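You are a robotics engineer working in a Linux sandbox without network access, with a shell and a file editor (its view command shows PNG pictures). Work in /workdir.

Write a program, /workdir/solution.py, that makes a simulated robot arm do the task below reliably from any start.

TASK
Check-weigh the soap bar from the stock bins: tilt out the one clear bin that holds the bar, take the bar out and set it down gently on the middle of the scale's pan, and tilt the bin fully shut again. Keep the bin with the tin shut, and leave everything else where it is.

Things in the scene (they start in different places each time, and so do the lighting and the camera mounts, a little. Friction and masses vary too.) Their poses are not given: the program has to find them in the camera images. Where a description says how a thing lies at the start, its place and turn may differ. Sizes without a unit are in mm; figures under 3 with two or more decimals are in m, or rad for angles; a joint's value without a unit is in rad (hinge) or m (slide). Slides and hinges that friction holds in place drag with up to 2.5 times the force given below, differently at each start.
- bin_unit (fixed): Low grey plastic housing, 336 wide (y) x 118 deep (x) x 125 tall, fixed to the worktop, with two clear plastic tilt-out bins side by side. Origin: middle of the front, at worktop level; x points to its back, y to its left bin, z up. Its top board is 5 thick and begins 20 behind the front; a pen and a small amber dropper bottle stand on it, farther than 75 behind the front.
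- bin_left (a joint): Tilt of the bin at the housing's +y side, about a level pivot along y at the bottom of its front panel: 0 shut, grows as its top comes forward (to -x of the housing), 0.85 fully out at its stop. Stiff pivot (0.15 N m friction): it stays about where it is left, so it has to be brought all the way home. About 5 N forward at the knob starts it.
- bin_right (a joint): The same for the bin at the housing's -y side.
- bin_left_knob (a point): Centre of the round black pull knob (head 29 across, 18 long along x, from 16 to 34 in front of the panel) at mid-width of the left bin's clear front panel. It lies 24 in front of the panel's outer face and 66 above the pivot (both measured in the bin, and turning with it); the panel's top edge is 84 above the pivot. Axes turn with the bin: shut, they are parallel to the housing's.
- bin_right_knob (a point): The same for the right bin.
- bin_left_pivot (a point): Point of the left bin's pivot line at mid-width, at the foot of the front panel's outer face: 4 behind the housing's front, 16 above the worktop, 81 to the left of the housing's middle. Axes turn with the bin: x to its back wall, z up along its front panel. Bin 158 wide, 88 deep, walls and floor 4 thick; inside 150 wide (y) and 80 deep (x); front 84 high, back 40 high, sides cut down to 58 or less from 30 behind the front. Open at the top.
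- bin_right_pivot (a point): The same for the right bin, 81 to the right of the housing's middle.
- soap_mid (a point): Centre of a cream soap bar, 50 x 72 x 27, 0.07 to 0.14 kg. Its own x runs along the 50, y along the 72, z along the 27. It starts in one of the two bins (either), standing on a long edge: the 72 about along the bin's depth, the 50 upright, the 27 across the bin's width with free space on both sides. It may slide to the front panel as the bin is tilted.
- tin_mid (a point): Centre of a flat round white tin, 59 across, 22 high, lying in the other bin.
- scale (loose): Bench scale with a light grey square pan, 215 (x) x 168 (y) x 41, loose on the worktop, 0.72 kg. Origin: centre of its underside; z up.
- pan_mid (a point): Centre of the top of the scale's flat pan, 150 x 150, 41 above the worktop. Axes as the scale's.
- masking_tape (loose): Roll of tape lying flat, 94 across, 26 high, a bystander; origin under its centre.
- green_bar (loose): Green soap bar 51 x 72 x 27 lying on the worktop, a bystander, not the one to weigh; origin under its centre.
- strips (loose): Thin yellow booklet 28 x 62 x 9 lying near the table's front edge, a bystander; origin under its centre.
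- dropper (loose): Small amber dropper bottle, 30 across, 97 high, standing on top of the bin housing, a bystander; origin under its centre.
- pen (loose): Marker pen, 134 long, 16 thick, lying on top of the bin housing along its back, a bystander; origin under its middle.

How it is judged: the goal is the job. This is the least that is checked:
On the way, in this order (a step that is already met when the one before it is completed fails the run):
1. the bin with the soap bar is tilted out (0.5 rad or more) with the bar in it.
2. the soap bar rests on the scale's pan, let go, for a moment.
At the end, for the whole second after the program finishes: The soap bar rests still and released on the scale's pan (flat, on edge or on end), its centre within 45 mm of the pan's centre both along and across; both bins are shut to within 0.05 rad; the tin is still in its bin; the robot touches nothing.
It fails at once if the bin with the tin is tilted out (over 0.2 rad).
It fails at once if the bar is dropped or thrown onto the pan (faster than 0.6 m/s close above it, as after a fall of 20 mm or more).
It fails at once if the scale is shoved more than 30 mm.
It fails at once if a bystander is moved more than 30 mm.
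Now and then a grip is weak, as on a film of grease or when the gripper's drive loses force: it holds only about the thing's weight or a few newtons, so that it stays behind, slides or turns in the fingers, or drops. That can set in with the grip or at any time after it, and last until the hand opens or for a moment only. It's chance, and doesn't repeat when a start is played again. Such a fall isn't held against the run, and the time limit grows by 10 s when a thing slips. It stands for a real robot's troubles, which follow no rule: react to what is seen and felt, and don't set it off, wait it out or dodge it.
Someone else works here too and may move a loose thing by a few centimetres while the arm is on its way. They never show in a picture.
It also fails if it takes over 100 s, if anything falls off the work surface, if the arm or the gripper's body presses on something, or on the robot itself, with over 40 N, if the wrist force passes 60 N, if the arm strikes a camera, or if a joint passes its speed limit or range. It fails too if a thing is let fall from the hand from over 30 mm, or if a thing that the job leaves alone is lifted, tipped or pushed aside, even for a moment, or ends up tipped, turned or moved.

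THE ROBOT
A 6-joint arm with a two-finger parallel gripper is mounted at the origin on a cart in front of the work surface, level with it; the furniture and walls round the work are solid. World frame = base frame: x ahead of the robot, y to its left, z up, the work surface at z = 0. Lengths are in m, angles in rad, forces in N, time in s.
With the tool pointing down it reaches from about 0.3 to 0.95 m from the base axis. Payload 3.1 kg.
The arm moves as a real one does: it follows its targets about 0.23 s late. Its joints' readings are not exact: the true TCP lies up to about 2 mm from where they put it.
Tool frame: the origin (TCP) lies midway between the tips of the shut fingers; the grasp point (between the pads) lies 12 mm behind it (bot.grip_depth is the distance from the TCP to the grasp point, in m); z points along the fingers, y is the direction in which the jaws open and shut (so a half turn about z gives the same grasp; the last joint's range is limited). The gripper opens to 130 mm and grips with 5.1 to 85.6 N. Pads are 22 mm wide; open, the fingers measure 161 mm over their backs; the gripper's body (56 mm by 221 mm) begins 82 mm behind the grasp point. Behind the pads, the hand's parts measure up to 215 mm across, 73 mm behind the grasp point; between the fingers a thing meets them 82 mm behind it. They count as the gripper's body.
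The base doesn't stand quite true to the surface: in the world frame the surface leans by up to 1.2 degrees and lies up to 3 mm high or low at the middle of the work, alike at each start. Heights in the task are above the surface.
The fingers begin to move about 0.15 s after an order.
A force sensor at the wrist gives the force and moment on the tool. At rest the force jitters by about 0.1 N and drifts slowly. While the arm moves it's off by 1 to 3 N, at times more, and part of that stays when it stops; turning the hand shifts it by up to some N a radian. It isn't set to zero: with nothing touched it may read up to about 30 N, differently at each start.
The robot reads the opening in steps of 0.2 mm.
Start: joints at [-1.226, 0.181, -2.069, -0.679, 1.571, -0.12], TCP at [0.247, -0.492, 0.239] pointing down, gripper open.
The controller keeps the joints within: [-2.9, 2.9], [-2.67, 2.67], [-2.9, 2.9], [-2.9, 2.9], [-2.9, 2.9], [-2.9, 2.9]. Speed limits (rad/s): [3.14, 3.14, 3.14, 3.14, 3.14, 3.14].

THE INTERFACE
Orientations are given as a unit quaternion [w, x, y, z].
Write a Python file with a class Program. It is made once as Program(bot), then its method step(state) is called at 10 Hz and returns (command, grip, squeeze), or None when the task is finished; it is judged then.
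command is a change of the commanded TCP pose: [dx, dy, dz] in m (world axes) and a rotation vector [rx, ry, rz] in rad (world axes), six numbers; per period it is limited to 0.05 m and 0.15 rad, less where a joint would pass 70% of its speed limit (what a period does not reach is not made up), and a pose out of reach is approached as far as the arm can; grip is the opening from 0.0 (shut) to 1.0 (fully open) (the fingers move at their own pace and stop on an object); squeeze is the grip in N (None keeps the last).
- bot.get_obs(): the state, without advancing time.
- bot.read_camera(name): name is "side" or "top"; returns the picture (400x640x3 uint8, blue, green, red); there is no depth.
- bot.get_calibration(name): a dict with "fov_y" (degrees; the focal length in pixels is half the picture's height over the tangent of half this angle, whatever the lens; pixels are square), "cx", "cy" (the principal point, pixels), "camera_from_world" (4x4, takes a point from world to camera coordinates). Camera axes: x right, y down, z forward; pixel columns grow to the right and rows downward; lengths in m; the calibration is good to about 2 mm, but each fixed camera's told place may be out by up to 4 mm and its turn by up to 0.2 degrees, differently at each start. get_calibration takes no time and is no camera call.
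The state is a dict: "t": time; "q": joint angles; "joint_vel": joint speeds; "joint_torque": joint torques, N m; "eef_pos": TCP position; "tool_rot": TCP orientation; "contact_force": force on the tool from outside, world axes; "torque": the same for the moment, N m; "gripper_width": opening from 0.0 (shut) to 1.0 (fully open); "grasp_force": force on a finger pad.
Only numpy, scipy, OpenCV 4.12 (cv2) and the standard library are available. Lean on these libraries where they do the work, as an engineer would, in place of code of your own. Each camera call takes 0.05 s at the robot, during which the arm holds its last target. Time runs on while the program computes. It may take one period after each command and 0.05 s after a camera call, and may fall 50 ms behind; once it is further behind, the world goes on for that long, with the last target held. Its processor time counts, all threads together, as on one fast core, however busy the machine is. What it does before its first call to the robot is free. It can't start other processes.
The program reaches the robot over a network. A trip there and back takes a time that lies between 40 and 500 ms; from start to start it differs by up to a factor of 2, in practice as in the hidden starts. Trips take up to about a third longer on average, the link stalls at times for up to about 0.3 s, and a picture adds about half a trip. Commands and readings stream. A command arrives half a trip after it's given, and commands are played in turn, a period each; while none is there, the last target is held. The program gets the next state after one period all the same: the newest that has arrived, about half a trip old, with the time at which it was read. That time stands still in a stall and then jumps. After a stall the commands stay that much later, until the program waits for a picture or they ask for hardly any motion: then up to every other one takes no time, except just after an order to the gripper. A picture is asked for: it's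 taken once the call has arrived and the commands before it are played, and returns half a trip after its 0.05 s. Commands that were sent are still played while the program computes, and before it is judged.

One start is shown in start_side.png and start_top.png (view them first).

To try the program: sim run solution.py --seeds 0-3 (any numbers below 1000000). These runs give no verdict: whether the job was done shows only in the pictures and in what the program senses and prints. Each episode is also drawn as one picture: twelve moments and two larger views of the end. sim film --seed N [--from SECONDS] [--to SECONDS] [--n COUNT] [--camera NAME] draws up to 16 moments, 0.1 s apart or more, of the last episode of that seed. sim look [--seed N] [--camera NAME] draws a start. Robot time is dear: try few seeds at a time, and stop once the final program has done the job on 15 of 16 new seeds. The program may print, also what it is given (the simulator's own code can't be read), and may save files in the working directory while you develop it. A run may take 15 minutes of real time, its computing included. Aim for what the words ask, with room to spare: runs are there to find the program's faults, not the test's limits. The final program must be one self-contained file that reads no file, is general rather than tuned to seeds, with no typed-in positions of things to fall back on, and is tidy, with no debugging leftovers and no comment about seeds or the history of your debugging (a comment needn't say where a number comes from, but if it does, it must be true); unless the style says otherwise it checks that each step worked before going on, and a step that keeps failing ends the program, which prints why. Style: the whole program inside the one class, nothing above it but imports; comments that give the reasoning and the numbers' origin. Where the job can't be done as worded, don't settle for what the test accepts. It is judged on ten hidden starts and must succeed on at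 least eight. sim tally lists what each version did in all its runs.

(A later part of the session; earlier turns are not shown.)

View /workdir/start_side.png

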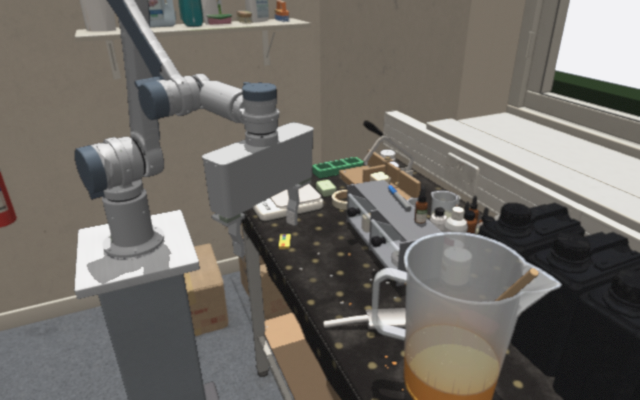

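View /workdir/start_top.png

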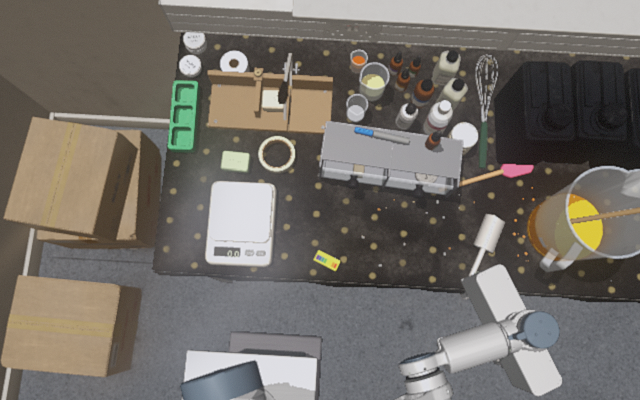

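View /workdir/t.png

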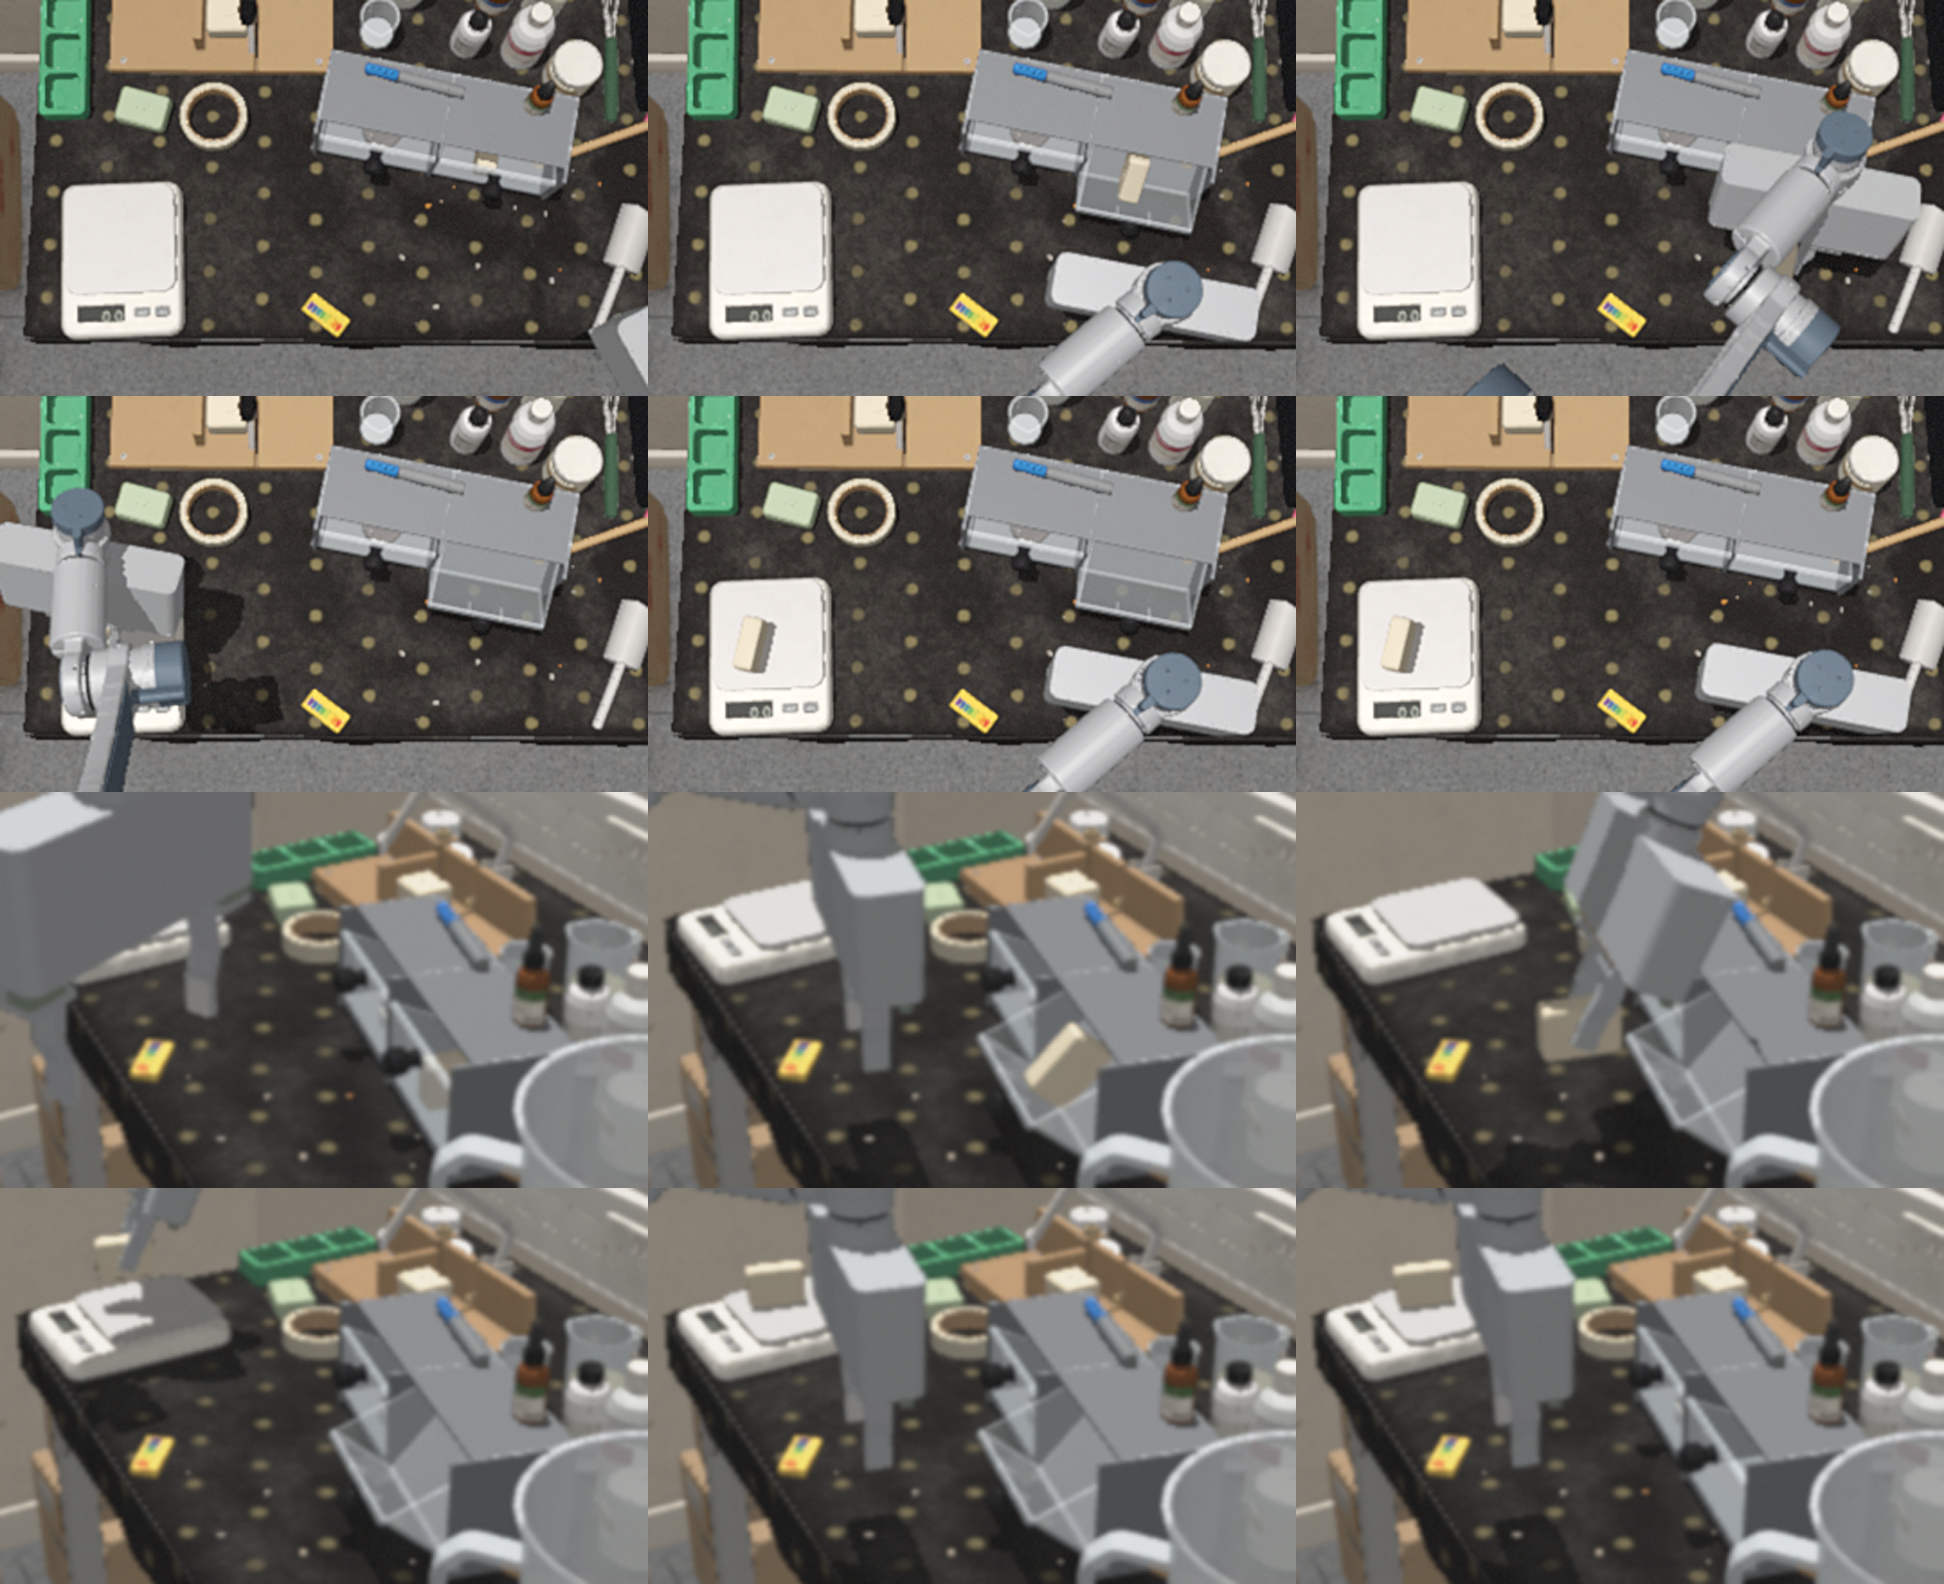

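```bash
cd /workdir; cat > col.py <<'E'
import pickle,glob,cv2,numpy as np
log,pics,H,cal,sd=pickle.load(open(sorted(glob.glob('data/run_*'))[0],'rb'))
rows=[]
for k,sl in((1,np.s_[130:310,170:490]),(2,np.s_[150:270,230:443])):
  r=[]
  for i in(1,2,4):
    v=cv2.GaussianBlur(pics[i][k].astype('f4'),(0,0),.6)[sl];B,G,Rr=v.transpose(2,0,1)
    y=(G-B)/(G+1);h=(Rr-G)/(G+1)
    r.append(cv2.resize(np.vstack([np.clip(y/.25*255,0,255),np.clip(128+h/.2*128,0,255)]).astype('u1'),(640,720),interpolation=0))
  rows.append(np.hstack(r))
cv2.imwrite('t.png',cv2.applyColorMap(np.vstack(rows),cv2.COLORMAP_JET))
np.set_printoptions(linewidth=200)
t=pics[4][1];print(t[228,198:222:2].T, t[268,190:196].T); t=pics[1][1];print(t[189,412:430:2].T); print(pics[4][2][168:187:2,267].T)
E
python3 col.py
```

View /workdir/t.png

```text
[[228 207 210 210 211 211 141 100 107 124 173 236]
 [232 230 232 232 232 234 161 115 120 125 175 239]
 [237 242 244 244 244 245 171 126 126 128 179 244]] [[243 245 226 129  93  96]
 [252 254 234 136  97 100]
 [255 255 239 138  99 101]]
[[130 143 180 177 177 176 175 138 152]
 [147 164 204 200 200 199 197 144 150]
 [157 174 215 211 212 211 210 149 146]]
[[193 174 116 114 113 112 113 112 138 217]
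 [219 201 132 130 129 127 127 126 142 219]
 [228 213 140 138 136 136 137 135 146 222]]
```

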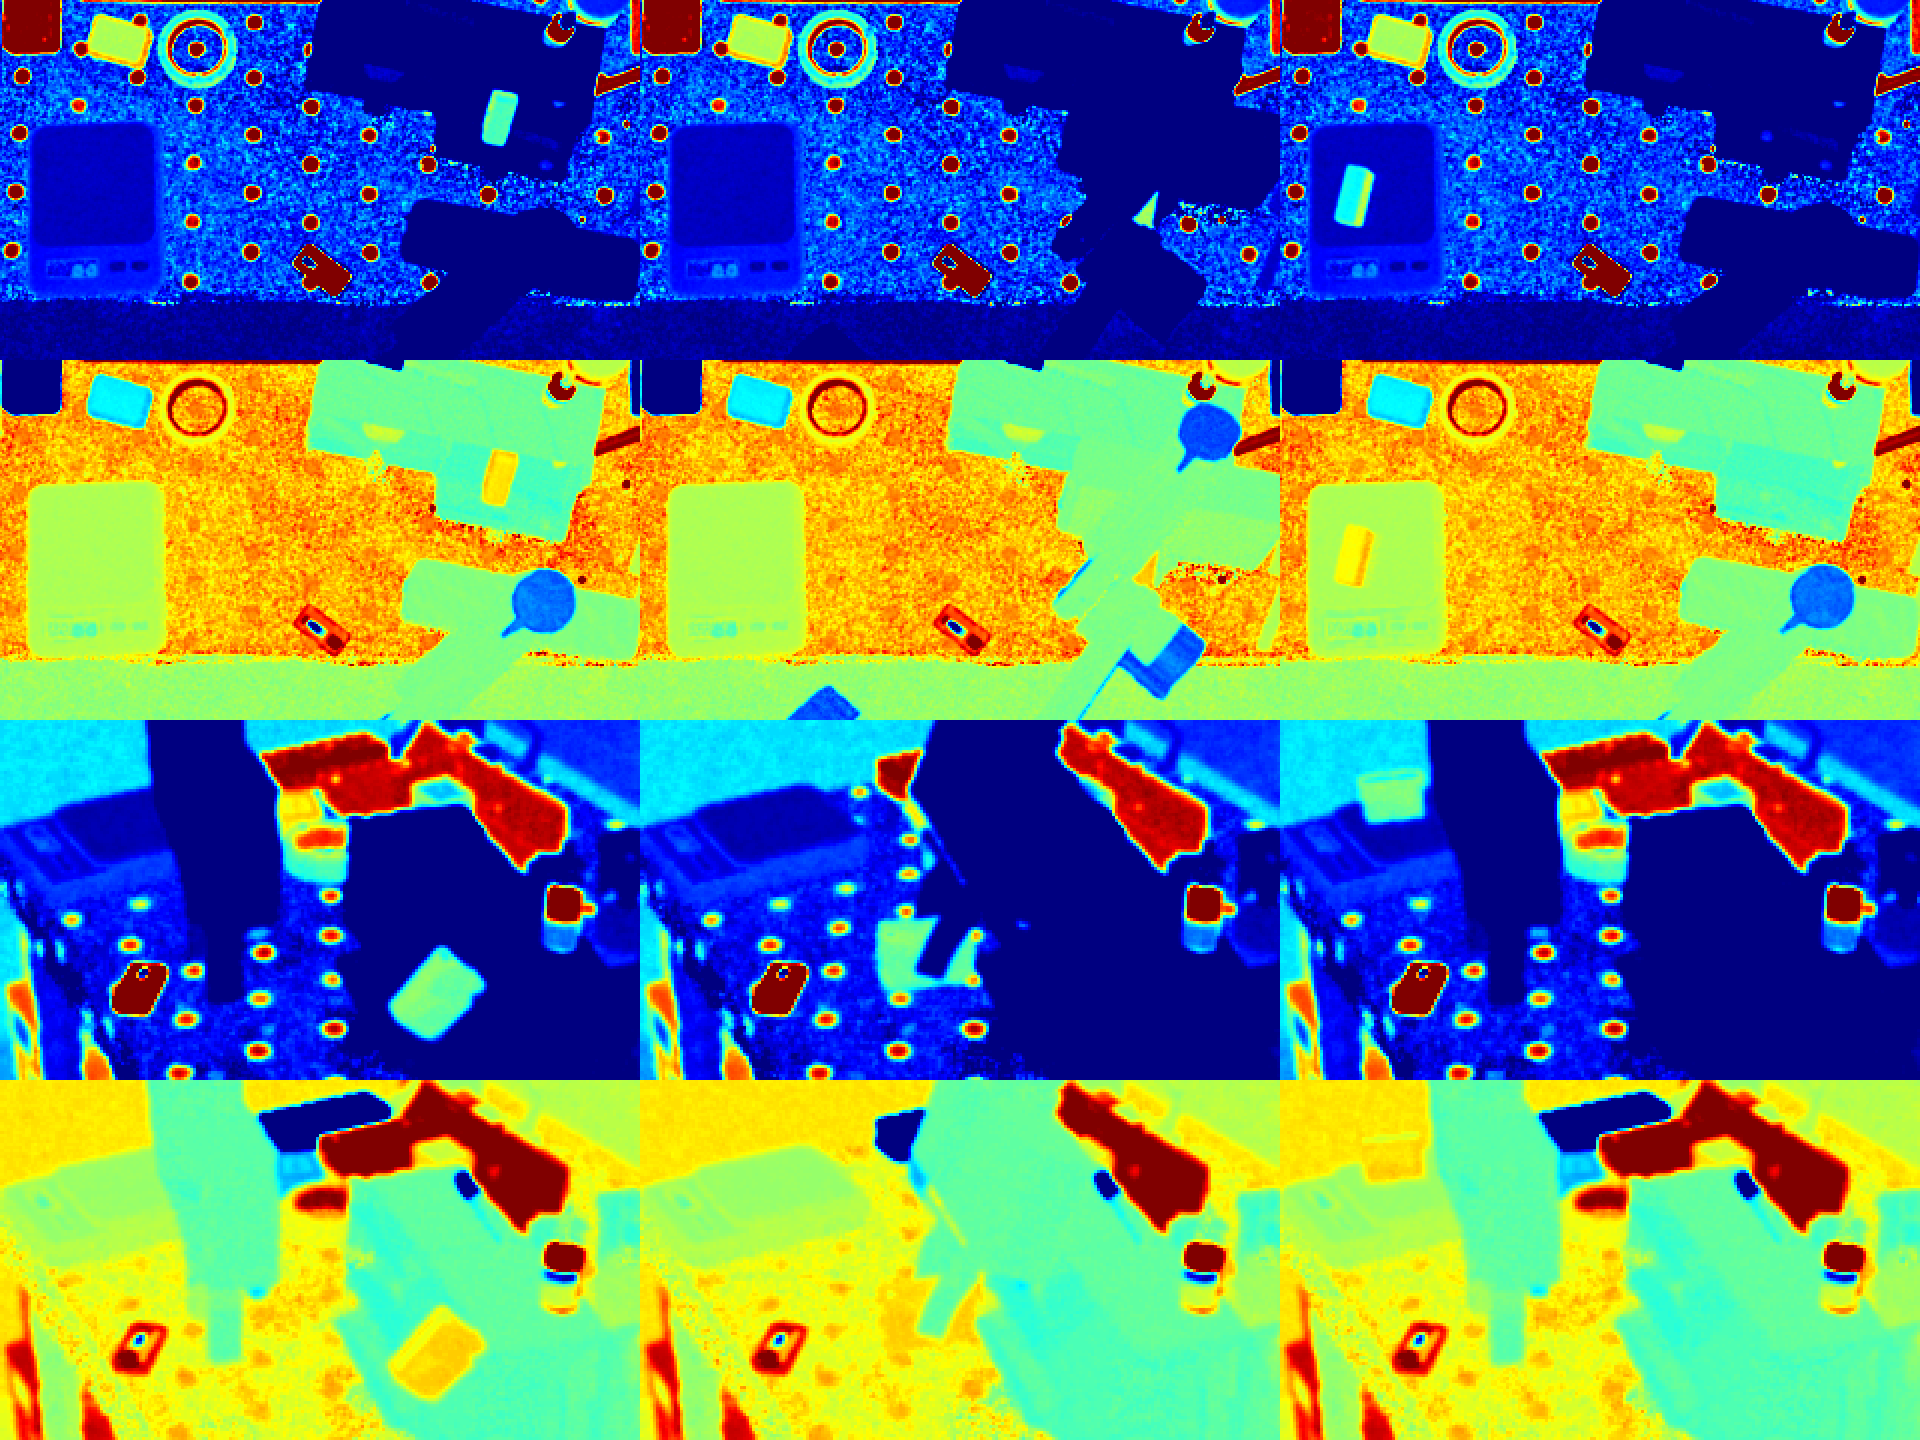

